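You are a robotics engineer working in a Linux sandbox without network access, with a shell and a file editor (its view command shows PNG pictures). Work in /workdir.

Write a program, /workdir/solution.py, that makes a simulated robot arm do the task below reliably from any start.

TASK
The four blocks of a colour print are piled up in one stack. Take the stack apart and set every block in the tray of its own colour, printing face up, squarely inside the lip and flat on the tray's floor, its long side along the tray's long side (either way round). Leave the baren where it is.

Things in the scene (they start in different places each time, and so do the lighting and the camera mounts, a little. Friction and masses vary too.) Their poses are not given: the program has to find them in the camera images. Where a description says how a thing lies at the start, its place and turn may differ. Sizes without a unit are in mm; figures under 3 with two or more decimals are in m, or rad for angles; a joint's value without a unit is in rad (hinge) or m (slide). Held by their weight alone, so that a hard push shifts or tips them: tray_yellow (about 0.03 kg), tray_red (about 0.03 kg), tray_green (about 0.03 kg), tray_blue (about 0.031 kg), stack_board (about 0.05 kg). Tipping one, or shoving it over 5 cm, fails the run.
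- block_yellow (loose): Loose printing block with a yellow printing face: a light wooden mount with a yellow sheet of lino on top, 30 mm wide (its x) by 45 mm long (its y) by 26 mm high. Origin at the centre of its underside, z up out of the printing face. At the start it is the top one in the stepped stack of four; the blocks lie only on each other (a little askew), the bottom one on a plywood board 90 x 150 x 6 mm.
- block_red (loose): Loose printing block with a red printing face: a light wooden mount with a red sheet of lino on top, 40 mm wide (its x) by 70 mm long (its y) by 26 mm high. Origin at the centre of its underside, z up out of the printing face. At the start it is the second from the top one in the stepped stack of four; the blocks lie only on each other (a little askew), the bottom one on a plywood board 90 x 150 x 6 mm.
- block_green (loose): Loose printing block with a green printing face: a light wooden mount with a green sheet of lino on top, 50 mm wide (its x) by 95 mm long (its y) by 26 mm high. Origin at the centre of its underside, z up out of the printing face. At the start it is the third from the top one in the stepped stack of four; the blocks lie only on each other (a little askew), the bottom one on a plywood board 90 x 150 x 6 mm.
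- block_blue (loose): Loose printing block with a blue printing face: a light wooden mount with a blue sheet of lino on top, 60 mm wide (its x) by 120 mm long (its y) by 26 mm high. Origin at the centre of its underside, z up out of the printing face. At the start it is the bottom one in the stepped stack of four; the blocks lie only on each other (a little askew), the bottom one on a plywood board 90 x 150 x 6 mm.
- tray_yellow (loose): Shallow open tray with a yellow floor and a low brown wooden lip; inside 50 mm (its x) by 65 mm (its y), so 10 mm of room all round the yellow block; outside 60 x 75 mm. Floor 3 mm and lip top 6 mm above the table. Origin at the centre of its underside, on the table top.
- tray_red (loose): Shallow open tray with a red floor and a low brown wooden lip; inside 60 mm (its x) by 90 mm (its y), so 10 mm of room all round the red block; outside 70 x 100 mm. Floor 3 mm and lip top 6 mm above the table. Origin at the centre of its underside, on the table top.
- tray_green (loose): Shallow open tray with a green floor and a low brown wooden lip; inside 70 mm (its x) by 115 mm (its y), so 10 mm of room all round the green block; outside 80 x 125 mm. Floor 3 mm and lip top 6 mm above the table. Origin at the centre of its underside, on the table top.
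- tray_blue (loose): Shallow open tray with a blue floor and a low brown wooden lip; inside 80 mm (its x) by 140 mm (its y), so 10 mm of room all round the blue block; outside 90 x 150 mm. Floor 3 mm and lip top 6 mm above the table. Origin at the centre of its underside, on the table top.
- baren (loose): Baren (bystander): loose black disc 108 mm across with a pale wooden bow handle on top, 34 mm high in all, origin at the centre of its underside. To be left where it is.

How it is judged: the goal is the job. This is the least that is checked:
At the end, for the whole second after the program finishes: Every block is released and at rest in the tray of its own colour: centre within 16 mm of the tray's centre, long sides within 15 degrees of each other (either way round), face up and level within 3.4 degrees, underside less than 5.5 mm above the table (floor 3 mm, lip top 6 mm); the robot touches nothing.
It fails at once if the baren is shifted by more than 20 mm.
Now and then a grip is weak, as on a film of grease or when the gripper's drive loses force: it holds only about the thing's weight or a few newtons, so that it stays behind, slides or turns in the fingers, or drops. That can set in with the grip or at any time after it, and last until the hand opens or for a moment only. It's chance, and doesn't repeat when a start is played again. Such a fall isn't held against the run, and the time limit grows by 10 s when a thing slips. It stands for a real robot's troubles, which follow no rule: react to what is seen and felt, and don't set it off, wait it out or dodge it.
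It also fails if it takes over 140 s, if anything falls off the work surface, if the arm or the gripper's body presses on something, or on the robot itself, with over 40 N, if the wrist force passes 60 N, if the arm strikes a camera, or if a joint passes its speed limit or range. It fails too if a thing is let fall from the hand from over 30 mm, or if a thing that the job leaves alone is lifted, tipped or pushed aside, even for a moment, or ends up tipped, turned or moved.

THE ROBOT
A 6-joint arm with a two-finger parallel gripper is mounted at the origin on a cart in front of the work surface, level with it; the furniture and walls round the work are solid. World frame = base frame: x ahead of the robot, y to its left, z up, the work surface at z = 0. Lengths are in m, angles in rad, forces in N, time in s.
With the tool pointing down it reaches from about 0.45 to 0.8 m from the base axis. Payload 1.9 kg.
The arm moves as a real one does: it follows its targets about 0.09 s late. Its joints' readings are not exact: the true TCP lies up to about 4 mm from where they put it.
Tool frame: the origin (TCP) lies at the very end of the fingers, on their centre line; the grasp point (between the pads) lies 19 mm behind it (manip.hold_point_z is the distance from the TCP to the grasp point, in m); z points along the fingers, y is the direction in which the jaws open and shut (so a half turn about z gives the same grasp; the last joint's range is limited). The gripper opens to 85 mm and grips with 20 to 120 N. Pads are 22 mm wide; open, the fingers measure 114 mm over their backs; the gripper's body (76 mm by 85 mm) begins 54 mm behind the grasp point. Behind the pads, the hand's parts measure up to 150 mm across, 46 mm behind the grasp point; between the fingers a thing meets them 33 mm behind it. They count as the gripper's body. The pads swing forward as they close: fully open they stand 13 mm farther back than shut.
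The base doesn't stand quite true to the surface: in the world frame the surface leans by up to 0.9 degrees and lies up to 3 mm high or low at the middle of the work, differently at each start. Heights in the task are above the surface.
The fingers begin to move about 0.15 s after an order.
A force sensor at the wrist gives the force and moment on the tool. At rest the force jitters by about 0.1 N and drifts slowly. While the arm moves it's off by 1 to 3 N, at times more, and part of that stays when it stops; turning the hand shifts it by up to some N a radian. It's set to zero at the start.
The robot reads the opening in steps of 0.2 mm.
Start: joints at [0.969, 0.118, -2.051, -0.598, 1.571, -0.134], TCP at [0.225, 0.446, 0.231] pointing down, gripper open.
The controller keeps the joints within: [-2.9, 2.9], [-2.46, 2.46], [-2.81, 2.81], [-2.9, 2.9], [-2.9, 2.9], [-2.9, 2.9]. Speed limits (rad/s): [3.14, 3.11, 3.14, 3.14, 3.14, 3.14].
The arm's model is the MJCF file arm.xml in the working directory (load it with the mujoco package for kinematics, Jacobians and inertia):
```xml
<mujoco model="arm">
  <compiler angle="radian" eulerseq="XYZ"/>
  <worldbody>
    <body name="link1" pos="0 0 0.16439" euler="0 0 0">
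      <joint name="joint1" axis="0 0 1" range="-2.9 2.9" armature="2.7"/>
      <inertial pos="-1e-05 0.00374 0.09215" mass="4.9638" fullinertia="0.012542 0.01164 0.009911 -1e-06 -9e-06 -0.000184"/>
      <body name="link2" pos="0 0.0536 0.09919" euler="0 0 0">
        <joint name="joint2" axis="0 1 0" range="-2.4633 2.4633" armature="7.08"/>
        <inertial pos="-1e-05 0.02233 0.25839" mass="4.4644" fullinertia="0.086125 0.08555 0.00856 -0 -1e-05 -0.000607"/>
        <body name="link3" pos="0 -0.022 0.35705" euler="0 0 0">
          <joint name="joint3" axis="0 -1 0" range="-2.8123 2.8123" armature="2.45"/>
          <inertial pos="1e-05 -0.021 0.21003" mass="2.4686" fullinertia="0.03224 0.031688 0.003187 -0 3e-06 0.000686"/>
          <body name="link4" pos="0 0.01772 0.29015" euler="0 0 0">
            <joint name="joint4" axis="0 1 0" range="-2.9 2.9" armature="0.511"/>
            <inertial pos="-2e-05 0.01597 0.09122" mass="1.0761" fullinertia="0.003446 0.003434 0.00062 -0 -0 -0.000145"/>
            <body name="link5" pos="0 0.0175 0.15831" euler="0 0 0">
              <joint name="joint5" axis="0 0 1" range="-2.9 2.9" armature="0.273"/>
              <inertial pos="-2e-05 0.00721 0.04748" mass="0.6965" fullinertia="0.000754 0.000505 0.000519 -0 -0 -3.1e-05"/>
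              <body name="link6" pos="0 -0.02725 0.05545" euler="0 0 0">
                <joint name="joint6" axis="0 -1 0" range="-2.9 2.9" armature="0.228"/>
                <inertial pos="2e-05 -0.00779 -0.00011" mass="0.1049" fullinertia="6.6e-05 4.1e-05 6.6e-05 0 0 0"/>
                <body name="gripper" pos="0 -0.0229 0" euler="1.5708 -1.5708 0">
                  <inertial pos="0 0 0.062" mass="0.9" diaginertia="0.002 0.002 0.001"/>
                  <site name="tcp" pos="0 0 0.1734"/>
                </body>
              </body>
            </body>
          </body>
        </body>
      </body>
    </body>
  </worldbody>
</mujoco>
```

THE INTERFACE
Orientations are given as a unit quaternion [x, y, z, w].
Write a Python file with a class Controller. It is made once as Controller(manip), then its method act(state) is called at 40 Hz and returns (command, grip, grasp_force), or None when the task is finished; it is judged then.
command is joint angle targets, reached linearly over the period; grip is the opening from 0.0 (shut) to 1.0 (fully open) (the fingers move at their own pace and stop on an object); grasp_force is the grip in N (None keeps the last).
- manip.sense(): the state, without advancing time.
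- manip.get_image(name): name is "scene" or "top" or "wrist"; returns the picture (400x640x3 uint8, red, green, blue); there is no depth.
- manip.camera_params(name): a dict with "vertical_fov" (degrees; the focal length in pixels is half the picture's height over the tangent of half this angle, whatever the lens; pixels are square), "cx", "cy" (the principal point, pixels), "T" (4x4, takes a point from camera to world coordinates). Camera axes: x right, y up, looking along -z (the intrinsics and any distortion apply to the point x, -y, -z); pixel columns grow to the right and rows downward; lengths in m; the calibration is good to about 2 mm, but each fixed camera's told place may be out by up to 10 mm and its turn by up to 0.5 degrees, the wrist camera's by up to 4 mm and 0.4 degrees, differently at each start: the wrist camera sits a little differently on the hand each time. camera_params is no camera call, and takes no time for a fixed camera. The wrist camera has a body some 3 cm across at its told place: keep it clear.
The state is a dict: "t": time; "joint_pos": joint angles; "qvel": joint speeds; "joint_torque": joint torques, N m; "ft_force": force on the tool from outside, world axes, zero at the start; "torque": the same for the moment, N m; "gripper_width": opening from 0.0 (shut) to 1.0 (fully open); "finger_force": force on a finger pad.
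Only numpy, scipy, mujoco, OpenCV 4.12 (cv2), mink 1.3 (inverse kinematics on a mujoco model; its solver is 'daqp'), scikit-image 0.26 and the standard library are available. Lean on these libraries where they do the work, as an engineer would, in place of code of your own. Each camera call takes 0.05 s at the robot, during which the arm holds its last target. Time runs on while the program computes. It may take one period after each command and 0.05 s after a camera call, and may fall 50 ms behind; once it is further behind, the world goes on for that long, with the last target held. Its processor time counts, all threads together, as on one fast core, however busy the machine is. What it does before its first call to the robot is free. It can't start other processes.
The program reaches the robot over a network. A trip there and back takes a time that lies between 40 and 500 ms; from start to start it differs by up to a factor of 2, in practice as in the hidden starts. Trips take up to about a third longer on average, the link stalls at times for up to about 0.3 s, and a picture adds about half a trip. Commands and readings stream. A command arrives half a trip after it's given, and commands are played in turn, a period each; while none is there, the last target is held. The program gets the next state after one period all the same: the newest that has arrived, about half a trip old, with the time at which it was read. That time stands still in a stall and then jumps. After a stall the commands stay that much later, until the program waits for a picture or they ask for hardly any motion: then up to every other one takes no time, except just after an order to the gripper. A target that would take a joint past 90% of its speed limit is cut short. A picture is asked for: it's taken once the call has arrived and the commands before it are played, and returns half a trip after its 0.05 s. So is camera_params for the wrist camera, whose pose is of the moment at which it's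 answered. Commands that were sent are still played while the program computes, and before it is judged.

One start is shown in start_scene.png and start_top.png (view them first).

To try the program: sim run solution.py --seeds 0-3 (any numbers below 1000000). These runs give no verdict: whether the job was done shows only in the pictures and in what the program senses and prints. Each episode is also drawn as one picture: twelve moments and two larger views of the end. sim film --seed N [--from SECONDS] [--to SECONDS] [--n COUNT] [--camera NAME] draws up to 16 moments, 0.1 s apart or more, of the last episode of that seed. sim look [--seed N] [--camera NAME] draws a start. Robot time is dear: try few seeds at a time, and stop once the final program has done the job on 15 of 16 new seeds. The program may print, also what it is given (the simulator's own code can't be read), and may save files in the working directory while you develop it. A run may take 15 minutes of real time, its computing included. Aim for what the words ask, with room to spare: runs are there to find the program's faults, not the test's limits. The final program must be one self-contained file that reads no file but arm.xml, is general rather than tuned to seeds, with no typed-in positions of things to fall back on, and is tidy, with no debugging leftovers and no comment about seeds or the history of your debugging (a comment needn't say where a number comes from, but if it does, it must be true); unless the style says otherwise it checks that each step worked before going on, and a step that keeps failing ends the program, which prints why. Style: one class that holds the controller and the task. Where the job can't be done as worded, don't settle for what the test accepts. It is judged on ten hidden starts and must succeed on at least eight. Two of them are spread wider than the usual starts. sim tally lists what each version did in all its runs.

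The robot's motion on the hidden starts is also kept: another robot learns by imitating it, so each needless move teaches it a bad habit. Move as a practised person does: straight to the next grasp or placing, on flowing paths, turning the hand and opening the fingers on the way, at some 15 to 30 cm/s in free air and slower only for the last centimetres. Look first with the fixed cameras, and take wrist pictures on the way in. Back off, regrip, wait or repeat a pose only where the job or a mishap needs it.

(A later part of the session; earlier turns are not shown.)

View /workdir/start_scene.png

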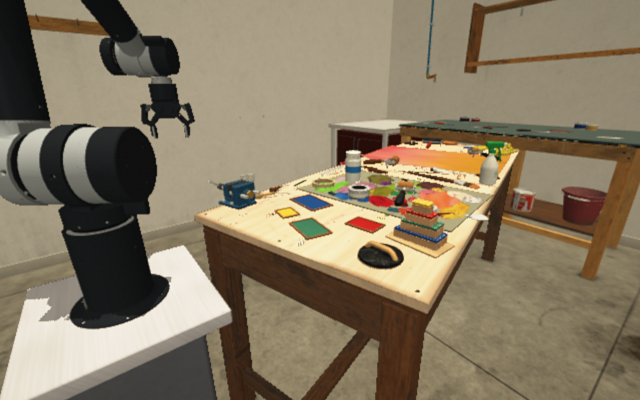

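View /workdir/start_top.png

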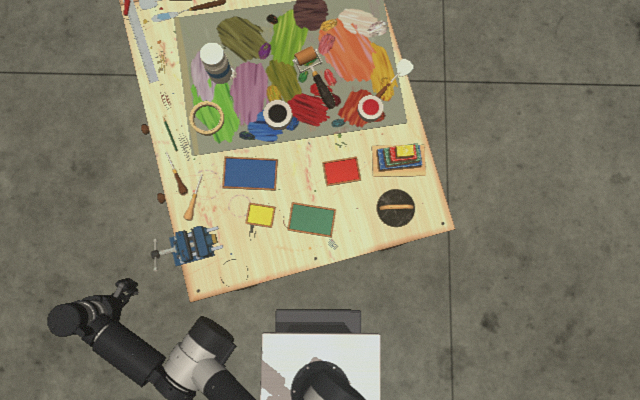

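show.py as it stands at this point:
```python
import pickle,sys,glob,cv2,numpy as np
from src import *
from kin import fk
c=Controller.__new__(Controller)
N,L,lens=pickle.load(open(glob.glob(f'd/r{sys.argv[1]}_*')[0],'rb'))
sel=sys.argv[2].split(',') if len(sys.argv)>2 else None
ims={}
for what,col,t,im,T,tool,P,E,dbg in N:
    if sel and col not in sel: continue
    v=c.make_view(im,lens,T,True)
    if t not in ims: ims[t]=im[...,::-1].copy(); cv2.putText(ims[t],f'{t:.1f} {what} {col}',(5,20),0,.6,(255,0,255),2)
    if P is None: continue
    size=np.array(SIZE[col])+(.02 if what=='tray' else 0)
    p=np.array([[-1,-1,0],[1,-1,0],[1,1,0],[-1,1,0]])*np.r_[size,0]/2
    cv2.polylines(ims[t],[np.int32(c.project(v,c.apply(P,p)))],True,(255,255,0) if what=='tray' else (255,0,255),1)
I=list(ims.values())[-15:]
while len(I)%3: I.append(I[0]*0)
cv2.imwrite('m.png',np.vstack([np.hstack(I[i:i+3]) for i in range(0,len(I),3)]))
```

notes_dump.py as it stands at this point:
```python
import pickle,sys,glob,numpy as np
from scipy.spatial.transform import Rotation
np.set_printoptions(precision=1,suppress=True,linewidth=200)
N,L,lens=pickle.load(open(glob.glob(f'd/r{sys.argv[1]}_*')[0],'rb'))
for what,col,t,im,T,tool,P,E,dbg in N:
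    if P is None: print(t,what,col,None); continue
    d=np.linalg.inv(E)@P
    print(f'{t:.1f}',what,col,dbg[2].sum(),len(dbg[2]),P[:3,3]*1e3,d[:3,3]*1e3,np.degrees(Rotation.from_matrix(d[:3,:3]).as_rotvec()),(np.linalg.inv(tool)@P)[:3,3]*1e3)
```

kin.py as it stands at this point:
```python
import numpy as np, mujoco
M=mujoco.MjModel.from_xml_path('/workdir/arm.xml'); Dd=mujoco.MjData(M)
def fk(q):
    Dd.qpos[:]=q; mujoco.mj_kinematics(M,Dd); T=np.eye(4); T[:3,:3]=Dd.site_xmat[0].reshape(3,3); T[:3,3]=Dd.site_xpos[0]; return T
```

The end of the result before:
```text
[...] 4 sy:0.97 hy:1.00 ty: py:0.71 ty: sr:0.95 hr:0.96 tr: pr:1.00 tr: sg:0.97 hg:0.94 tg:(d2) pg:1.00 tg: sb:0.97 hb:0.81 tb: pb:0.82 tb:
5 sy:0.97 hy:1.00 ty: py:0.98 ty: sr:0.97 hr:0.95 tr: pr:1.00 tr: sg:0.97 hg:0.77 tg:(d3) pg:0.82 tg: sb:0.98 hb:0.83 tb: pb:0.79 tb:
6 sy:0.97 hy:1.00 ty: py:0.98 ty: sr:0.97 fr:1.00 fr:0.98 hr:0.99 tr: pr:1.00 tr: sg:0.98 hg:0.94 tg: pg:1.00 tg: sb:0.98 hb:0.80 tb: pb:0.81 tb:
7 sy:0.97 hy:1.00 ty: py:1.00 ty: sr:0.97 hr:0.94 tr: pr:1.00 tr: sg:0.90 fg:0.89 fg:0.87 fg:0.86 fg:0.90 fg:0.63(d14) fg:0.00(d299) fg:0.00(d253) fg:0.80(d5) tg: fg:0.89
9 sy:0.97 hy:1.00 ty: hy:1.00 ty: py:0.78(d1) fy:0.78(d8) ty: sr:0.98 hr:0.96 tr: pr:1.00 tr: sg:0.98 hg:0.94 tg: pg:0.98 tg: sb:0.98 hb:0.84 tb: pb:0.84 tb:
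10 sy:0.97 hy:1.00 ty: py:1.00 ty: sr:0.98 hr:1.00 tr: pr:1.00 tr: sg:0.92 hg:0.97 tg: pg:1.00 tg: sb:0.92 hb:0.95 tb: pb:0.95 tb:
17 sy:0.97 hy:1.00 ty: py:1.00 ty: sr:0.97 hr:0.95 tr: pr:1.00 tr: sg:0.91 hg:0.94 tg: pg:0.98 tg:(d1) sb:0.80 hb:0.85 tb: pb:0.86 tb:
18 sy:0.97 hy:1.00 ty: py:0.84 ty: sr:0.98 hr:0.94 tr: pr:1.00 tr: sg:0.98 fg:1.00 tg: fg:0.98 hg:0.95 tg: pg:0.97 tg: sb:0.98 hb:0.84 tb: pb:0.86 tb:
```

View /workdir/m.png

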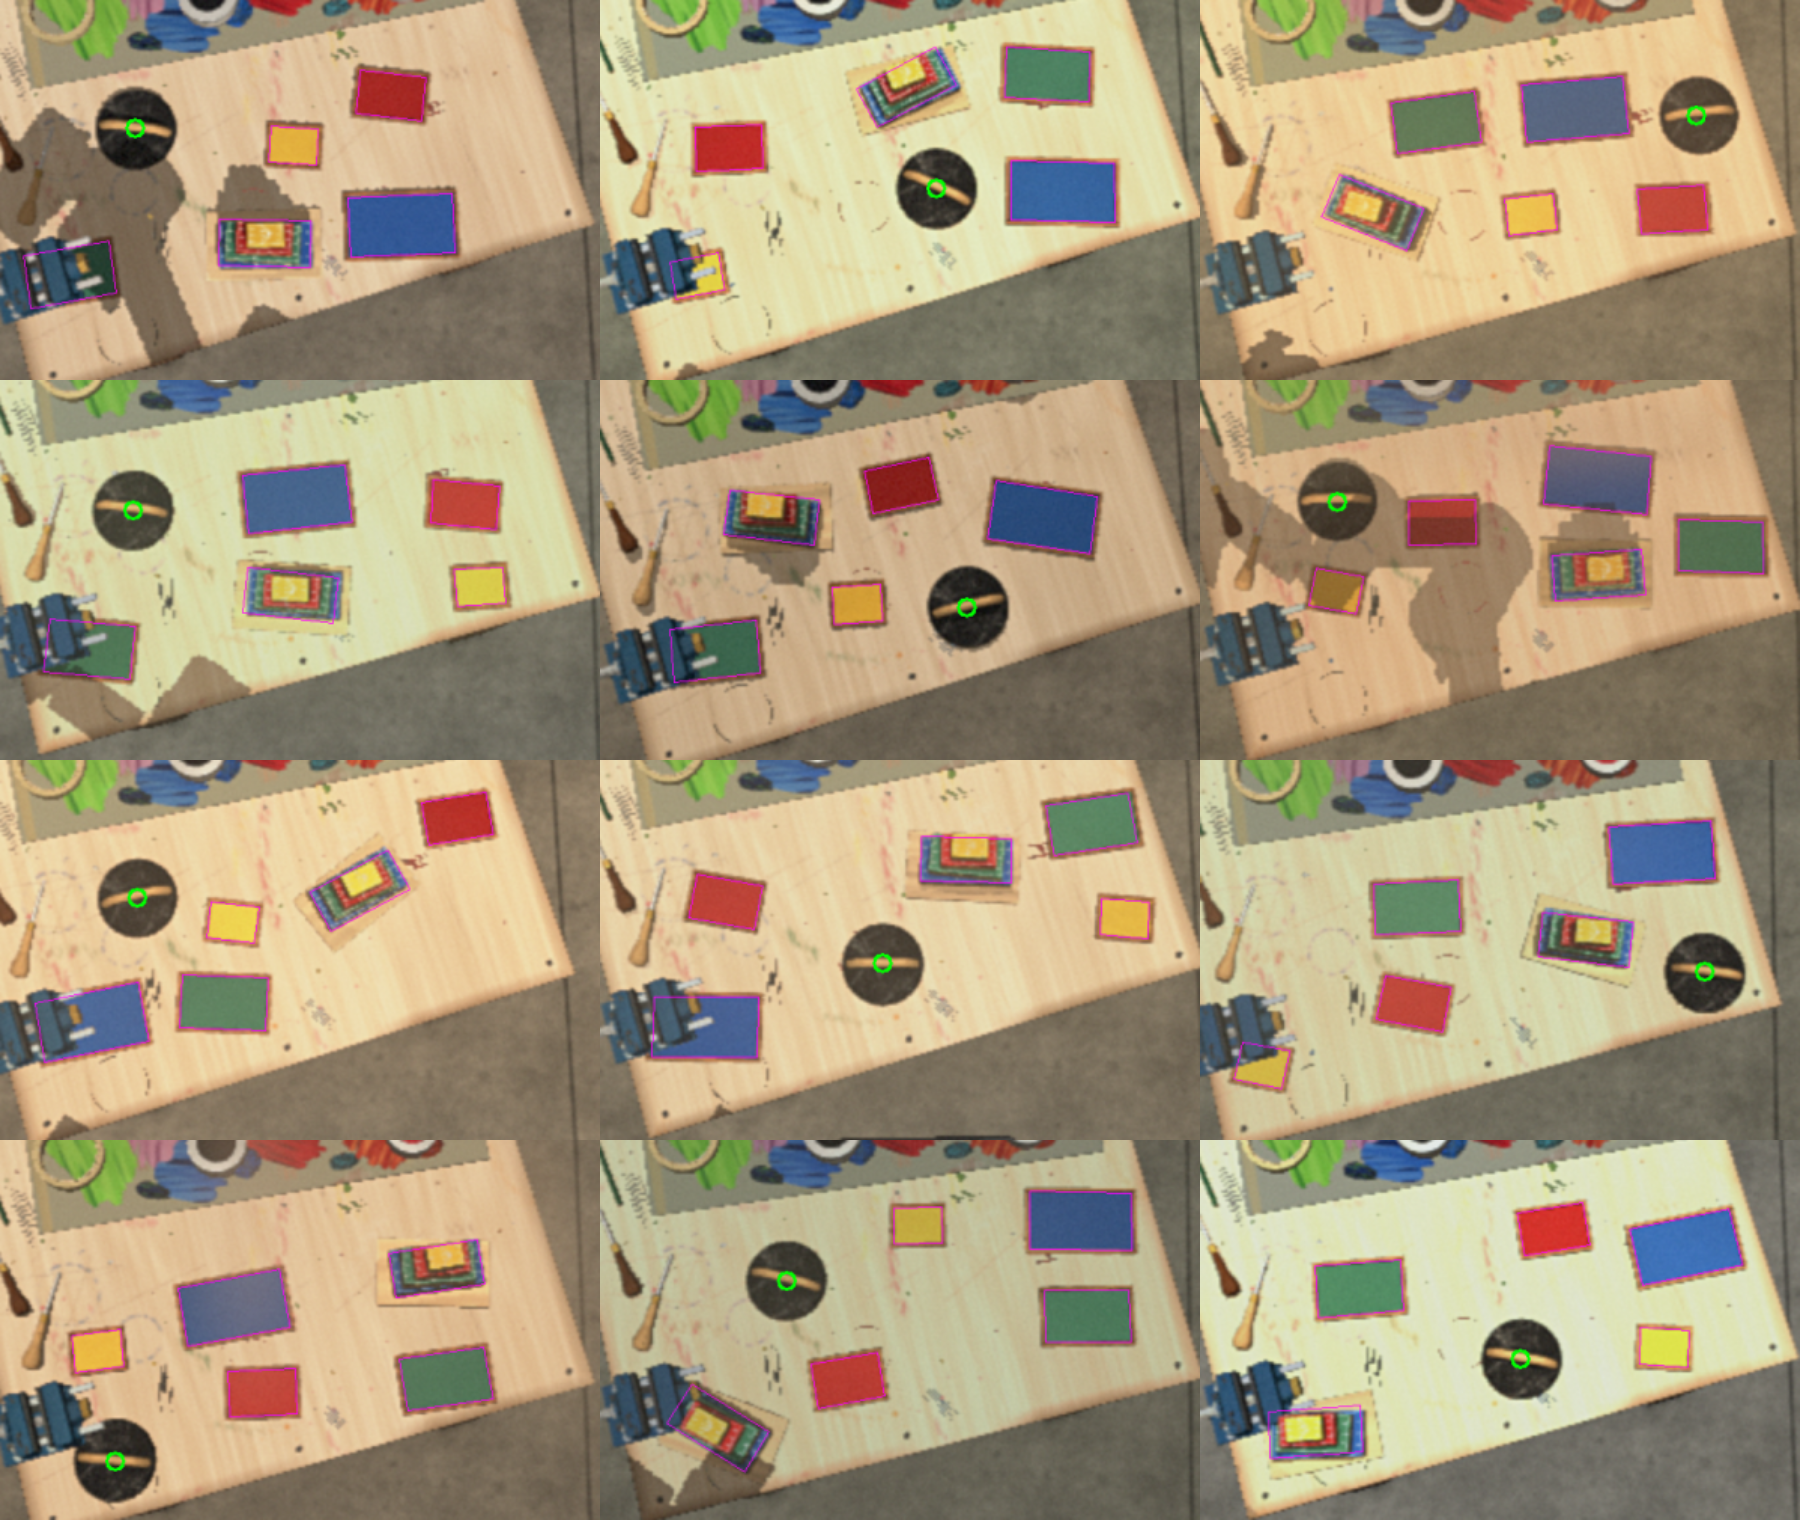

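```bash
cd /workdir; sim run dev.py --seeds 234,326,10 2>&1 | tail -70
```

```text
seed 234: ran (24.93 s, 1.28 s of it while the program computed)
  peaks (forces smoothed over 0.04 s; joint_speed as a share of its limit): {'wrist_N': 36.8, 'joint_speed': 0.36}
  printed:
    6.7 touch yellow dz=-0.7 F=[-0.8 -0.9  4.7]
    7.1 seated yellow p=[-2.8  0.9 25.6] yaw=-0.2 gap=7.0
    yellow block: in its tray, 3 mm from the middle
    12.4 touch red dz=0.8 F=[-2.  -0.4  9.7]
    12.8 seated red p=[-2.2  2.4 26.6] yaw=-0.1 gap=7.7
    red block: in its tray, 3 mm from the middle
    18.1 touch green dz=33.8 F=[  3.6 -16.8   0.1]
    green block: it struck something on the way down
    19.2 touch green dz=49.0 F=[  2.5 -11.7   2.6]
    green block: it struck something on the way down
    20.5 touch green dz=38.2 F=[  4.  -18.6   3.1]
    green block: it struck something on the way down
    21.8 touch green dz=39.9 F=[  2.  -10.7   0.9]
    green block: it struck something on the way down
    23.1 touch green dz=37.5 F=[  3.6 -16.8   2.7]
    green block: it struck something on the way down
    Stopped: something blocks the way down into the green tray
    saved 20
seed 326: ran (21.87 s, 2.08 s of it while the program computed)
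  peaks (forces smoothed over 0.04 s; joint_speed as a share of its limit): {'wrist_N': 2.93, 'joint_speed': 0.69}
  printed:
    8.0 touch yellow dz=-8.0 F=[-1.5 -0.1  1.4]
    8.4 found yellow NONE
    yellow block: it does not lie properly in its tray
    8.8 found yellow NONE
    10.2 found yellow NONE
    11.5 found yellow NONE
    13.2 found yellow NONE
    15.5 found yellow NONE
    18.1 found yellow NONE
    20.3 found yellow NONE
    Stopped: the yellow block's printing face is nowhere to be seen
    saved 19
seed 10: ran (30.85 s, 0.43 s of it while the program computed)
  peaks (forces smoothed over 0.04 s; joint_speed as a share of its limit): {'wrist_N': 15.93, 'joint_speed': 0.57}
  printed:
    6.5 touch yellow dz=0.5 F=[-0.8 -0.3  9.1]
    6.9 seated yellow p=[ 0.8 -0.4 26. ] yaw=-0.6 gap=9.0
    yellow block: in its tray, 1 mm from the middle
    12.3 touch red dz=-5.5 F=[-0.7 -0.2  4.7]
    12.7 seated red p=[ 1.6 -0.5 22.6] yaw=0.0 gap=8.5
    red block: in its tray, 2 mm from the middle
    green block: it slipped out of the fingers
    16.6 found green q=0.99 n=131/132 p=[560.3 -76.2  58.7] d=[  1.2  -3.8 -13.1] r=[ 0.2  0.  -0.1]
    16.6 seated green p=[-152.2  172.3   53.5] yaw=29.9 gap=-168.5
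    17.7 found green q=0.98 n=129/129 p=[558.9 -76.7  57.5] d=[-1.4  0.2 -1.2] r=[0.3 0.2 0.1]
    17.7 seated green p=[-150.9  172.8   52.4] yaw=30.0 gap=-168.9
    21.7 touch green dz=-3.4 F=[-1.8 -0.7  7.2]
    22.1 seated green p=[-0.3 -0.6 25.4] yaw=-0.0 gap=9.3
    green block: in its tray, 1 mm from the middle
    28.4 touch blue dz=-0.6 F=[-1.7 -1.   7.1]
    28.8 seated blue p=[-0.4 -1.8 25.9] yaw=0.1 gap=8.2
    blue block: in its tray, 2 mm from the middle
    saved 21
seed 10 drawn, picture: /workdir/pics/film_23_10.png
seed 234 drawn, picture: /workdir/pics/film_23_234.png
seed 326 drawn, picture: /workdir/pics/film_23_326.png
3 run
```

```bash
cd /workdir; python show.py 20 green; cp m.png m1.png; python show.py 19; python notes_dump.py 20 | grep green; python notes_dump.py 19; python - <<'E'
import pickle,sys,glob,cv2,numpy as np
from kin import fk
np.set_printoptions(precision=2,suppress=True,linewidth=200)
N,L,lens=pickle.load(open(glob.glob(f'd/r20_*')[0],'rb'))
for s,h,o in L:
    if s['t']>16.5 and np.linalg.norm(s['ft_force'])>4: print(round(s['t'],3),fk(s['joint_pos'])[:3,3]*1e3,s['ft_force'],s['torque'],round(s['finger_force'],1), round(s['gripper_width']*85,1))
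E
```

View /workdir/m1.png

View /workdir/m.png

```text
14.5 stack green 129 130 [420.2  59.9  58.3] [ 2.7 -3.2 -0.3] [-0.   0.  -0.3] [-3.7  3.8 50.4]
17.4 held green 95 96 [395.6 301.1  84.2] [-0.1  1.  -1.5] [-0.4  0.   1.5] [  1.    1.1 -14.5]
17.4 tray green 26 31 [389.1 315.7   3.6] [-3.7  5.1  0.3] [-0.  -0.   0.2] [-15.5   5.6  65.8]
18.7 held green 68 69 [393.6 305.   86.2] [0.6 4.1 0.4] [22.   0.5 -0.7] [  5.1   1.7 -14.9]
18.7 tray green 29 33 [390.5 316.4   3.6] [ 1.5  0.4 -0. ] [-0. -0.  0.] [-6.5  3.2 67.7]
19.8 held green 68 68 [394.8 305.3  85.6] [ 0.  -0.2  0.1] [2.3 0.3 0.4] [  4.9   1.7 -15. ]
19.8 tray green 30 33 [389.3 315.3   3.6] [-1.3 -0.8  0. ] [-0.  -0.   0.1] [-5.6  5.7 67. ]
21.2 held green 67 69 [393.9 302.4  83.9] [-0.1  0.3 -0.3] [1.1 0.2 0. ] [  5.2   1.6 -14.7]
21.2 tray green 10 13 [389.4 315.1   3.6] [-0.  -0.3 -0. ] [-0.  -0.  -0.7] [-7.9  4.1 65.6]
22.4 held green 70 70 [394.6 304.2  84.9] [-0.   0.1 -0.2] [ 0.3  0.2 -0.1] [  5.4   1.6 -14.6]
22.4 tray green 20 25 [388.8 315.4   3.6] [-0.5  0.4  0. ] [-0.  -0.   0.5] [-6.3  5.8 66.7]
3.0 stack yellow 61 61 [612.2  19.3 113.5] [-4.9 -4.   3.5] [-0. -0. -4.] [ 4.1  4.8 47.7]
6.3 held yellow 62 62 [373.1 298.4  91.1] [-2.4  0.6  0.4] [-0.1 -0.   0. ] [ -0.6   2.4 -16.4]
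6.3 tray yellow 44 44 [372.7 299.2   5.4] [-2.2 -2.3 -1.1] [ 0.  -0.   0.1] [-1.4  2.7 69.4]
8.4 placed yellow 16 17 [371.5 302.1  21.4] [-0.3  6.  -2. ] [ 0.   0.  -0.4] [ -6.6   2.6 -14.5]
8.4 found yellow None
8.8333 found yellow None
10.25 found yellow None
11.5333 found yellow None
13.25 found yellow None
15.475 found yellow None
18.0667 found yellow None
20.325 found yellow None
17.625 [396.64 302.01  69.66] [  6.67 -30.12   2.59] [-5.63 -1.21  0.65] 23.7 49.1
17.65 [396.64 302.    69.66] [  6.72 -30.21   2.6 ] [-5.64 -1.23  0.65] 23.7 49.1
17.675 [396.63 302.01  69.65] [  6.6  -30.08   2.61] [-5.64 -1.22  0.65] 23.7 49.1
17.7 [396.63 302.    69.66] [  6.65 -30.09   2.55] [-5.63 -1.22  0.66] 23.7 49.1
17.725 [396.64 302.01  69.67] [  6.72 -30.15   2.63] [-5.63 -1.21  0.66] 23.7 49.1
17.75 [396.63 302.    69.65] [  6.68 -30.08   2.59] [-5.63 -1.21  0.65] 23.7 49.1
17.775 [396.63 301.98  69.6 ] [  6.89 -30.04   3.34] [-5.62 -1.27  0.65] 23.7 49.1
17.8 [396.58 301.95  69.38] [  8.07 -30.1    4.69] [-5.56 -1.47  0.6 ] 23.7 49.1
17.825 [396.22 302.03  68.76] [  2.85 -23.95   2.46] [-4.56 -0.62  0.61] 24.9 49.1
17.85 [395.99 302.03  67.88] [  6.36 -29.12   3.96] [-5.48 -1.14  0.65] 25.1 49.1
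17.875 [396.   302.37  66.96] [  6.01 -27.03   4.64] [-5.14 -0.93  0.69] 27.6 49.1
17.9 [396.16 302.61  65.78] [  5.76 -36.44   5.36] [-6.74 -0.98  0.9 ] 28.6 49.1
17.925 [396.24 303.12  64.36] [  4.18 -35.07   5.38] [-6.5  -0.88  0.87] 32.1 49.1
17.95 [396.52 303.3   62.64] [  9.9  -37.19   5.3 ] [-6.9  -1.77  0.73] 31.7 49.1
17.975 [396.6  303.65  60.67] [  7.32 -29.14   3.61] [-5.53 -1.11  0.7 ] 34.5 49.1
18.0 [396.42 303.89  58.38] [  6.76 -39.02   4.37] [-7.17 -1.01  0.97] 36.3 49.1
18.025 [396.16 304.25  56.03] [  7.83 -32.08   2.32] [-6.01 -1.38  0.72] 38.4 49.1
18.05 [395.84 304.46  53.54] [  7.04 -35.8    0.43] [-6.55 -1.31  0.8 ] 38.9 49.1
18.075 [395.48 304.78  51.09] [  5.51 -29.79   1.43] [-5.39 -0.95  0.66] 37.6 49.1
18.1 [395.04 305.56  48.83] [  3.55 -16.82   0.06] [-3.02 -0.62  0.37] 26.1 49.1
18.125 [394.42 306.77  46.7 ] [  5.3  -14.61  -0.17] [-2.56 -1.07  0.2 ] 22.0 49.1
18.15 [393.77 307.9   44.55] [  4.2  -13.56  -0.03] [-2.24 -0.78  0.21] 21.8 49.1
18.175 [393.21 308.6   42.3 ] [  3.26 -13.72   0.  ] [-2.32 -0.64  0.24] 22.0 49.1
18.2 [392.49 308.84  40.01] [  6.2  -12.34  -2.74] [-2.15 -0.93  0.21] 21.8 49.1
18.225 [391.33 309.16  39.18] [ 3.07 -7.61 -4.67] [-1.5  -0.69  0.08] 21.6 49.1
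18.25 [390.54 309.11  39.79] [  4.44 -11.95  -5.82] [-2.35 -1.03  0.15] 21.6 49.1
18.275 [390.16 309.17  41.37] [  2.15 -12.51  -5.03] [-2.33 -0.45  0.29] 21.6 49.1
18.3 [390.03 309.61  43.36] [-0.19 -2.52 -8.01] [-0.61 -0.13  0.04] 22.0 49.1
18.325 [390.1  310.12  45.35] [ 0.26 -2.21 -6.66] [-0.55 -0.19  0.04] 22.1 49.1
18.35 [390.17 310.49  47.17] [ 0.29 -0.92 -7.05] [-0.44 -0.18  0.02] 22.1 49.1
18.375 [390.13 310.62  48.84] [ 0.03 -1.3  -7.9 ] [-0.44 -0.3  -0.  ] 22.1 49.1
18.4 [390.   310.65  50.62] [ 1.24 -0.74 -7.11] [-0.31 -0.42 -0.04] 22.1 49.1
18.425 [389.77 310.65  52.64] [ 1.01 -0.09 -7.2 ] [-0.27 -0.38 -0.04] 22.0 49.1
18.45 [389.63 310.62  55.  ] [ 0.51 -0.23 -7.11] [-0.2  -0.27 -0.02] 22.0 49.1
18.475 [389.67 310.51  57.58] [ 0.14 -0.48 -6.72] [-0.27 -0.16  0.01] 21.9 49.1
18.5 [389.95 310.34  60.26] [-0.04 -1.64 -5.36] [-0.33 -0.16  0.02] 21.8 49.0
18.525 [390.48 310.16  62.89] [ 0.03 -1.48 -4.83] [-0.37 -0.15  0.02] 21.7 49.0
18.55 [391.15 310.    65.29] [ 0.27 -2.14 -4.18] [-0.45 -0.12  0.04] 21.7 49.0
19.25 [395.11 311.18  66.61] [  2.48 -11.7    2.56] [-2.34 -0.49  0.25] 22.1 49.0
19.325 [394.42 315.48  62.05] [-1.16 -3.83  1.41] [-0.94 -0.15  0.13] 22.1 49.0
19.35 [394.39 316.23  60.4 ] [  6.14 -17.1    1.18] [-3.29 -1.15  0.31] 22.1 49.0
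19.375 [394.03 316.22  59.45] [  5.12 -11.27  -3.59] [-2.22 -1.03  0.15] 21.8 49.0
19.4 [393.73 316.42  59.79] [  2.32 -13.03  -0.94] [-2.67 -0.48  0.31] 21.9 49.0
19.425 [393.39 316.67  60.54] [  3.97 -14.    -2.75] [-2.68 -0.77  0.24] 21.8 49.0
19.45 [393.3  317.01  61.61] [  1.68 -10.07  -3.24] [-2.07 -0.64  0.16] 21.7 49.0
19.475 [393.44 317.31  62.79] [  1.44 -10.39  -0.98] [-2.17 -0.47  0.23] 21.8 49.0
19.5 [393.73 317.44  63.92] [ 1.85 -9.28 -1.82] [-2.06 -0.56  0.22] 21.5 49.0
19.525 [394.02 317.35  64.91] [ 1.17 -4.11 -4.04] [-1.01 -0.35  0.07] 21.5 49.0
19.55 [394.2 317.   65.7] [ 0.68 -1.09 -5.69] [-0.44 -0.29  0.01] 21.8 49.0
19.575 [394.29 316.34  66.35] [ 0.4  -1.31 -5.9 ] [-0.46 -0.27  0.03] 21.8 49.0
19.6 [394.34 315.36  66.92] [ 0.47 -1.3  -5.47] [-0.47 -0.25  0.02] 21.8 49.0
19.625 [394.52 314.05  67.49] [ 0.34 -1.67 -4.88] [-0.43 -0.2   0.03] 21.9 49.0
19.65 [394.78 312.72  68.08] [-0.2  -1.33 -4.29] [-0.37 -0.15  0.01] 21.9 49.0
20.483 [393.28 317.46  56.11] [  3.99 -18.58   3.1 ] [-3.8  -0.75  0.41] 22.7 49.0
20.508 [393.64 317.68  54.4 ] [  3.27 -16.54   2.75] [-3.34 -0.7   0.32] 22.6 49.0
20.533 [393.75 317.73  52.66] [  5.11 -17.56   2.54] [-3.58 -1.09  0.27] 22.6 49.0
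20.558 [393.65 317.79  50.97] [  6.29 -21.39   3.07] [-4.2  -1.38  0.28] 22.7 49.0
20.583 [393.26 317.66  49.34] [  8.57 -17.92   0.8 ] [-3.56 -1.61  0.13] 22.4 49.0
20.608 [392.12 317.28  48.36] [  7.61 -15.62  -2.62] [-3.07 -1.5   0.09] 22.2 49.0
20.633 [390.94 316.89  48.32] [  4.69 -14.99  -5.15] [-2.71 -0.99  0.13] 22.2 49.0
20.658 [390.48 316.79  49.33] [  2.22 -13.07  -2.71] [-2.61 -0.64  0.24] 22.4 49.0
20.683 [390.62 316.73  50.78] [  2.47 -12.    -2.2 ] [-2.41 -0.55  0.24] 22.4 49.0
20.708 [391.09 316.74  52.4 ] [ 2.17 -9.25 -1.34] [-1.95 -0.47  0.18] 22.4 49.0
20.733 [391.52 316.75  53.94] [ 2.55 -7.4  -0.81] [-1.57 -0.52  0.12] 22.4 49.0
20.758 [391.57 316.67  55.24] [ 2.57 -6.8  -0.84] [-1.44 -0.62  0.06] 22.4 49.0
21.775 [394.2  317.61  58.31] [  2.01 -10.66   0.86] [-2.33 -0.4   0.27] 22.8 49.0
21.8 [394.52 318.15  56.57] [  4.52 -18.45   1.72] [-3.57 -0.79  0.34] 22.9 49.0
21.825 [394.75 318.21  54.78] [  4.95 -15.42   1.64] [-3.09 -0.88  0.24] 22.8 49.0
21.85 [394.68 318.26  53.04] [  6.19 -18.23   2.67] [-3.68 -1.12  0.27] 22.9 49.0
21.875 [394.27 318.13  51.38] [  8.33 -15.89  -0.04] [-3.21 -1.53  0.11] 22.5 49.0
21.9 [392.98 317.69  50.46] [  6.06 -13.05  -3.04] [-2.7  -1.27  0.09] 22.3 49.0
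21.925 [391.71 317.25  50.64] [  2.69 -13.    -4.41] [-2.56 -0.74  0.17] 22.4 49.0
21.95 [391.29 316.99  51.96] [  2.49 -12.    -3.08] [-2.33 -0.6   0.19] 22.4 49.0
21.975 [391.52 316.91  53.79] [ 1.25 -9.67 -2.  ] [-2.04 -0.47  0.18] 22.4 49.0
22.0 [392.07 316.98  55.74] [ 1.06 -8.82 -2.1 ] [-1.8  -0.43  0.16] 22.5 49.0
22.025 [392.48 316.99  57.42] [ 2.61 -7.6  -0.91] [-1.53 -0.57  0.09] 22.4 49.0
22.05 [392.36 316.88  58.66] [ 2.23 -6.12 -0.62] [-1.31 -0.52  0.07] 22.4 49.0
23.05 [393.62 317.71  56.25] [  3.64 -16.78   2.68] [-3.38 -0.75  0.36] 22.9 49.0
23.075 [393.84 317.84  54.52] [  3.16 -13.55   1.76] [-2.75 -0.7   0.25] 22.8 49.0
23.1 [393.83 317.86  52.81] [  5.07 -14.54   1.21] [-2.94 -0.94  0.23] 22.8 49.0
23.125 [393.64 317.85  51.18] [  5.43 -16.52   2.24] [-3.37 -1.13  0.22] 22.8 49.0
23.15 [393.19 317.67  49.65] [  7.27 -13.42   0.09] [-2.78 -1.32  0.1 ] 22.6 49.0
23.175 [392.03 317.28  48.79] [  5.56 -11.75  -3.31] [-2.37 -1.09  0.07] 22.4 49.0
23.2 [390.92 316.83  48.88] [  2.1  -11.3   -4.87] [-2.19 -0.61  0.16] 22.4 49.0
23.225 [390.64 316.63  50.06] [ 2.   -9.29 -2.38] [-1.94 -0.5   0.16] 22.4 49.0
23.25 [390.9  316.58  51.66] [ 1.41 -8.15 -1.45] [-1.68 -0.37  0.16] 22.5 49.0
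23.275 [391.41 316.64  53.38] [ 1.76 -7.35 -1.55] [-1.48 -0.36  0.13] 22.5 49.0
23.3 [391.81 316.63  54.94] [ 2.49 -5.66 -0.79] [-1.15 -0.41  0.07] 22.4 49.0
23.325 [391.73 316.57  56.18] [ 2.43 -5.25 -0.57] [-1.09 -0.46  0.05] 22.4 49.0
```

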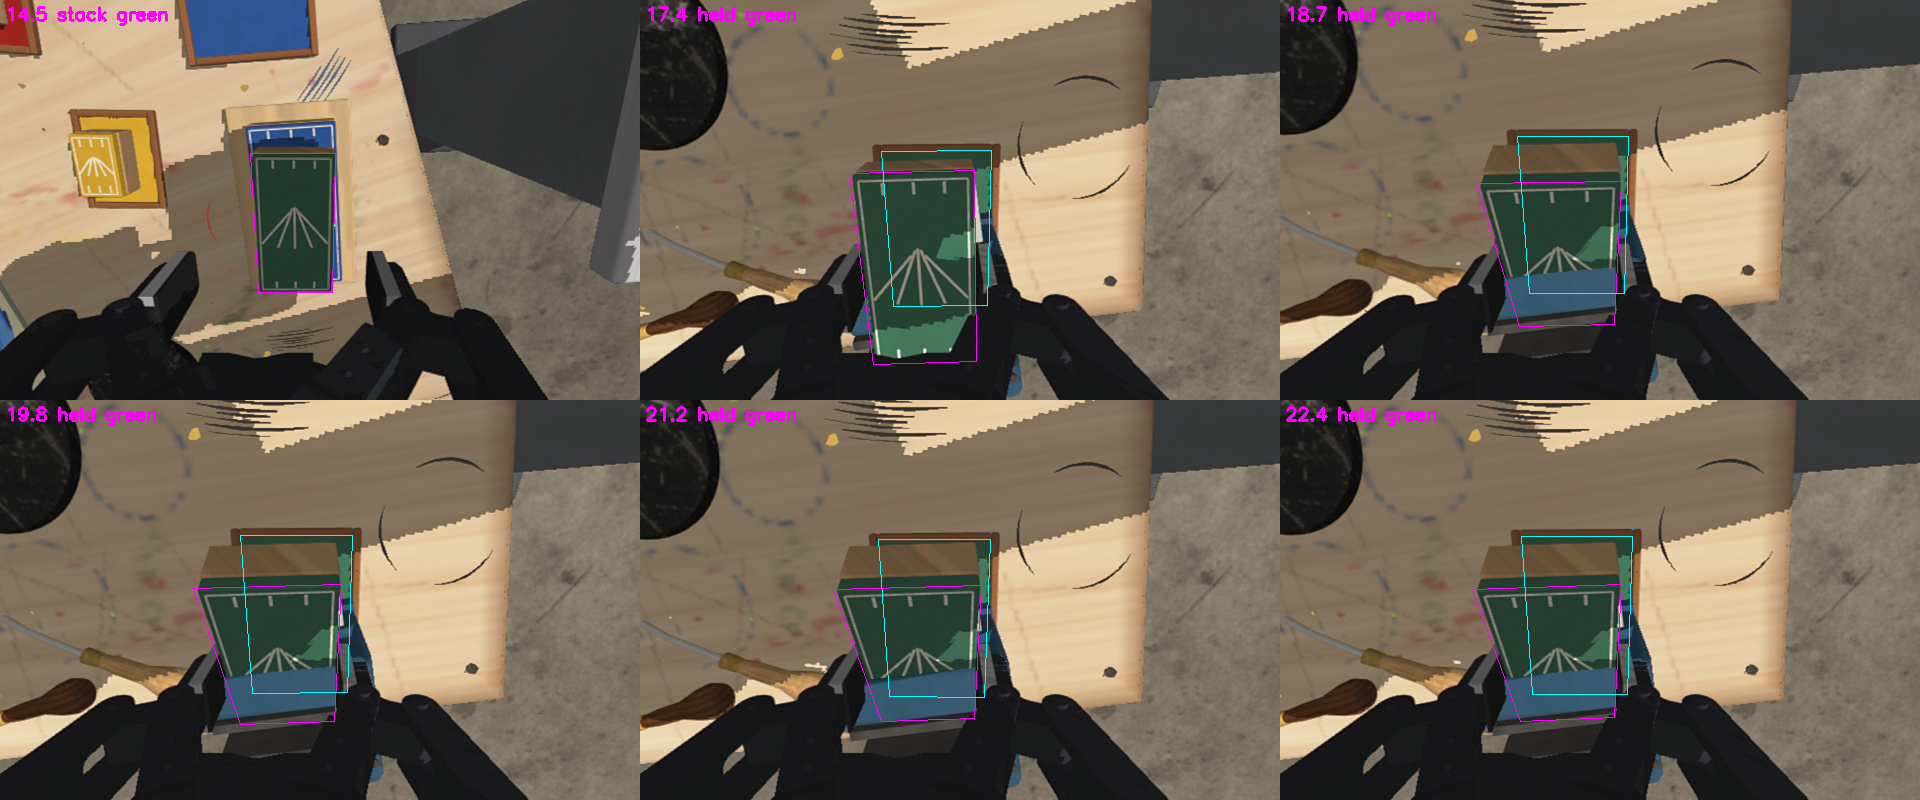

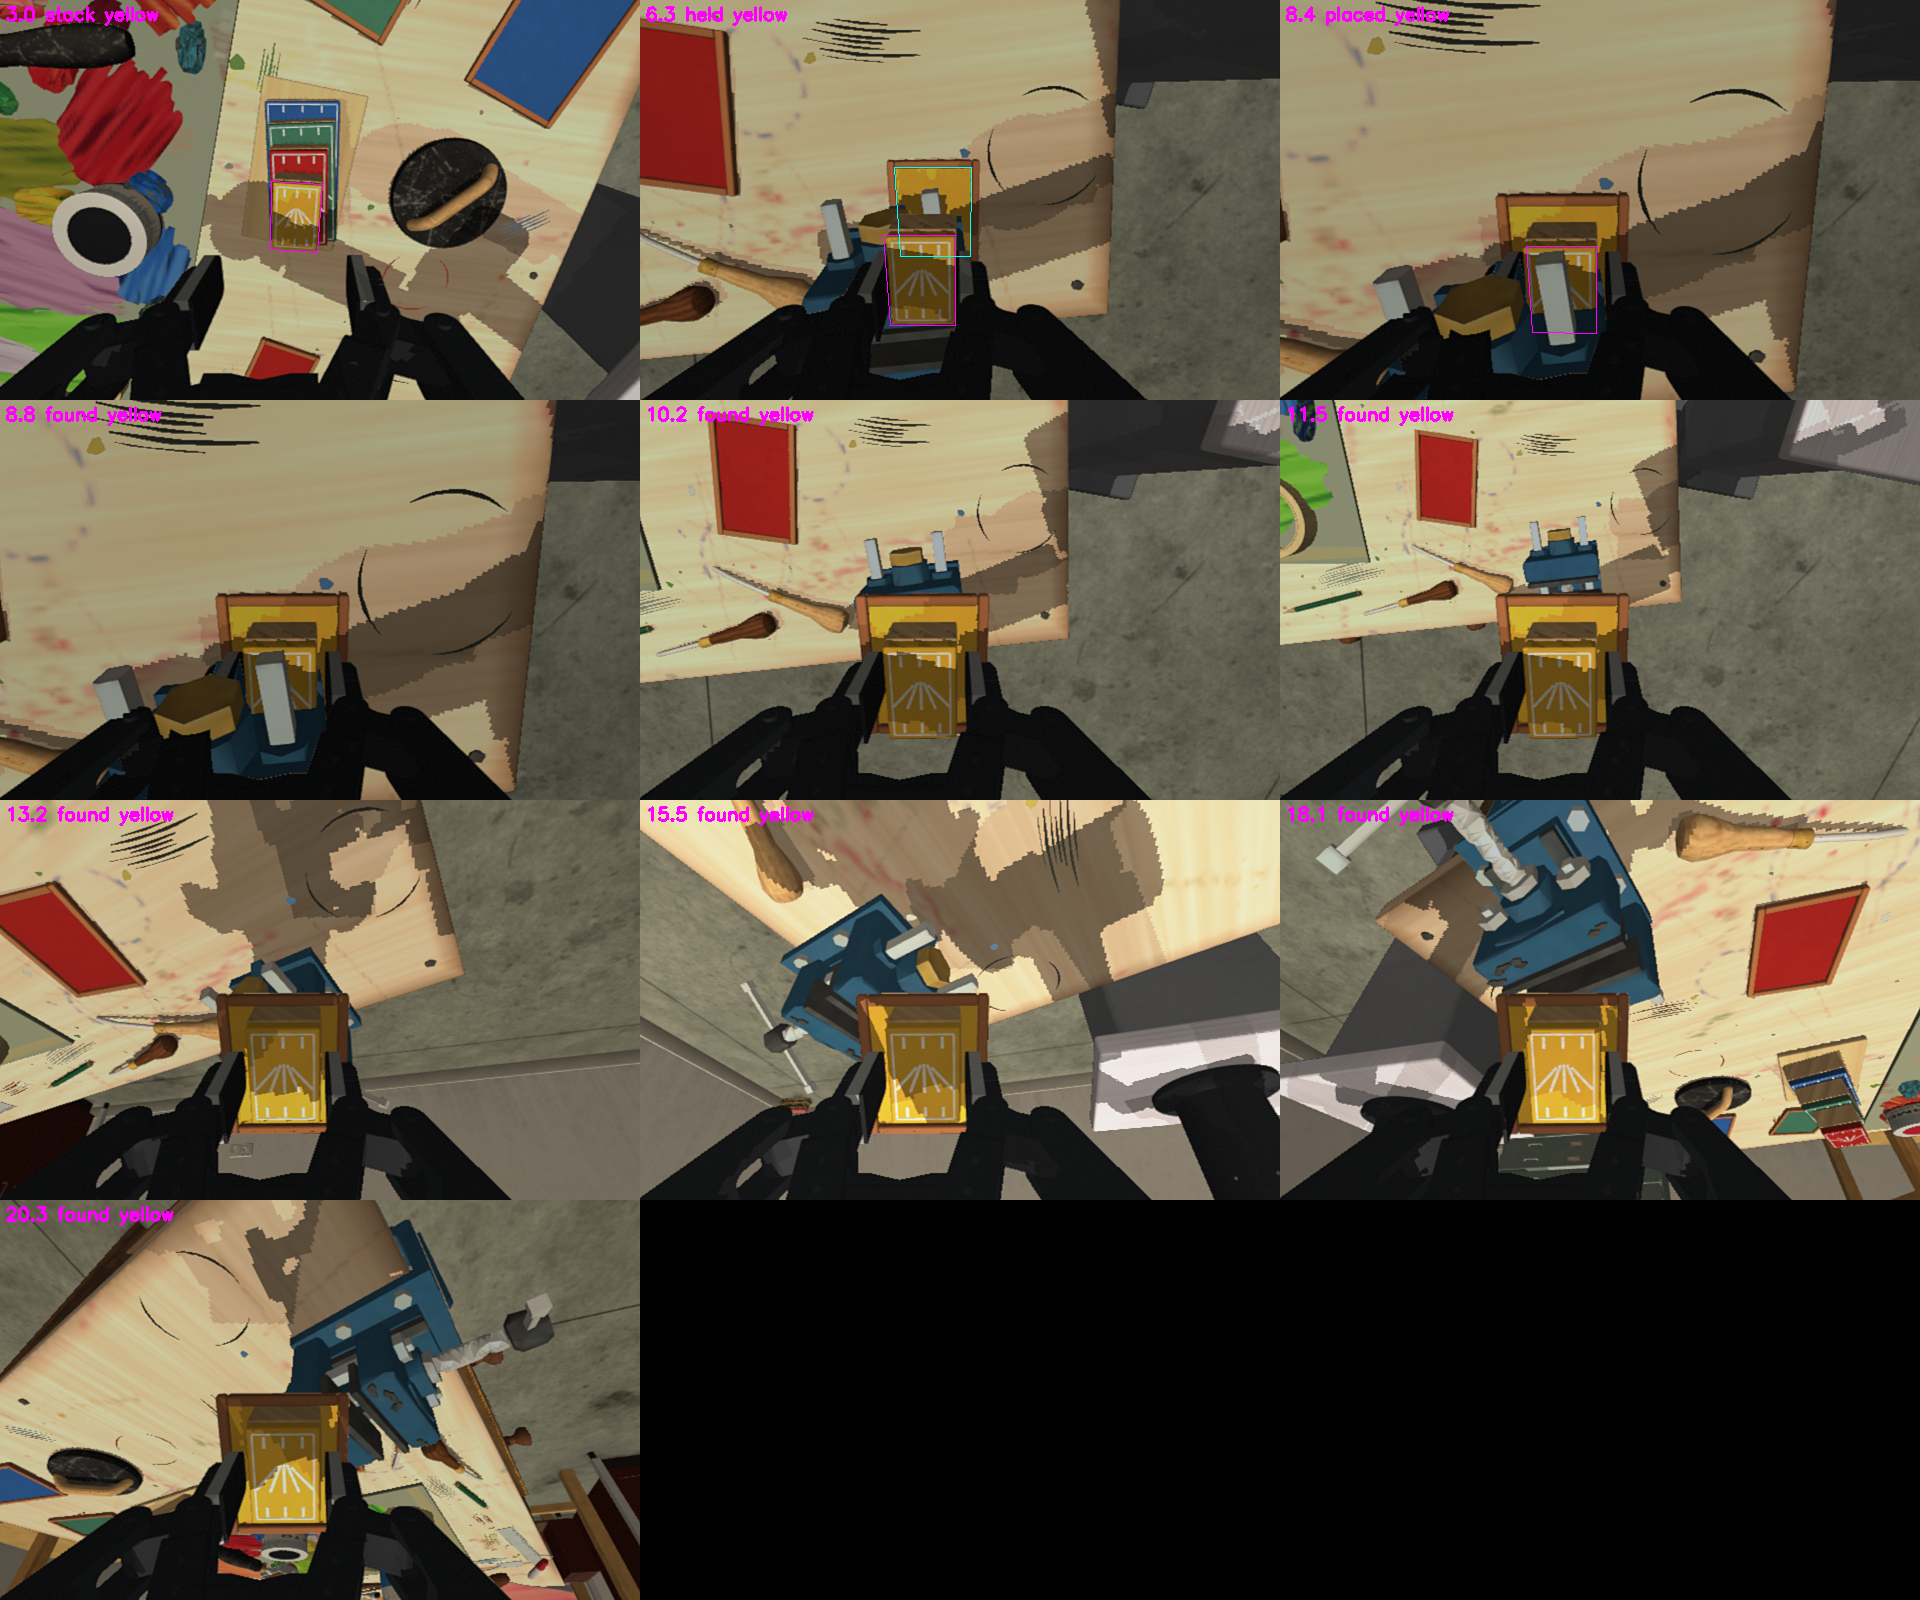

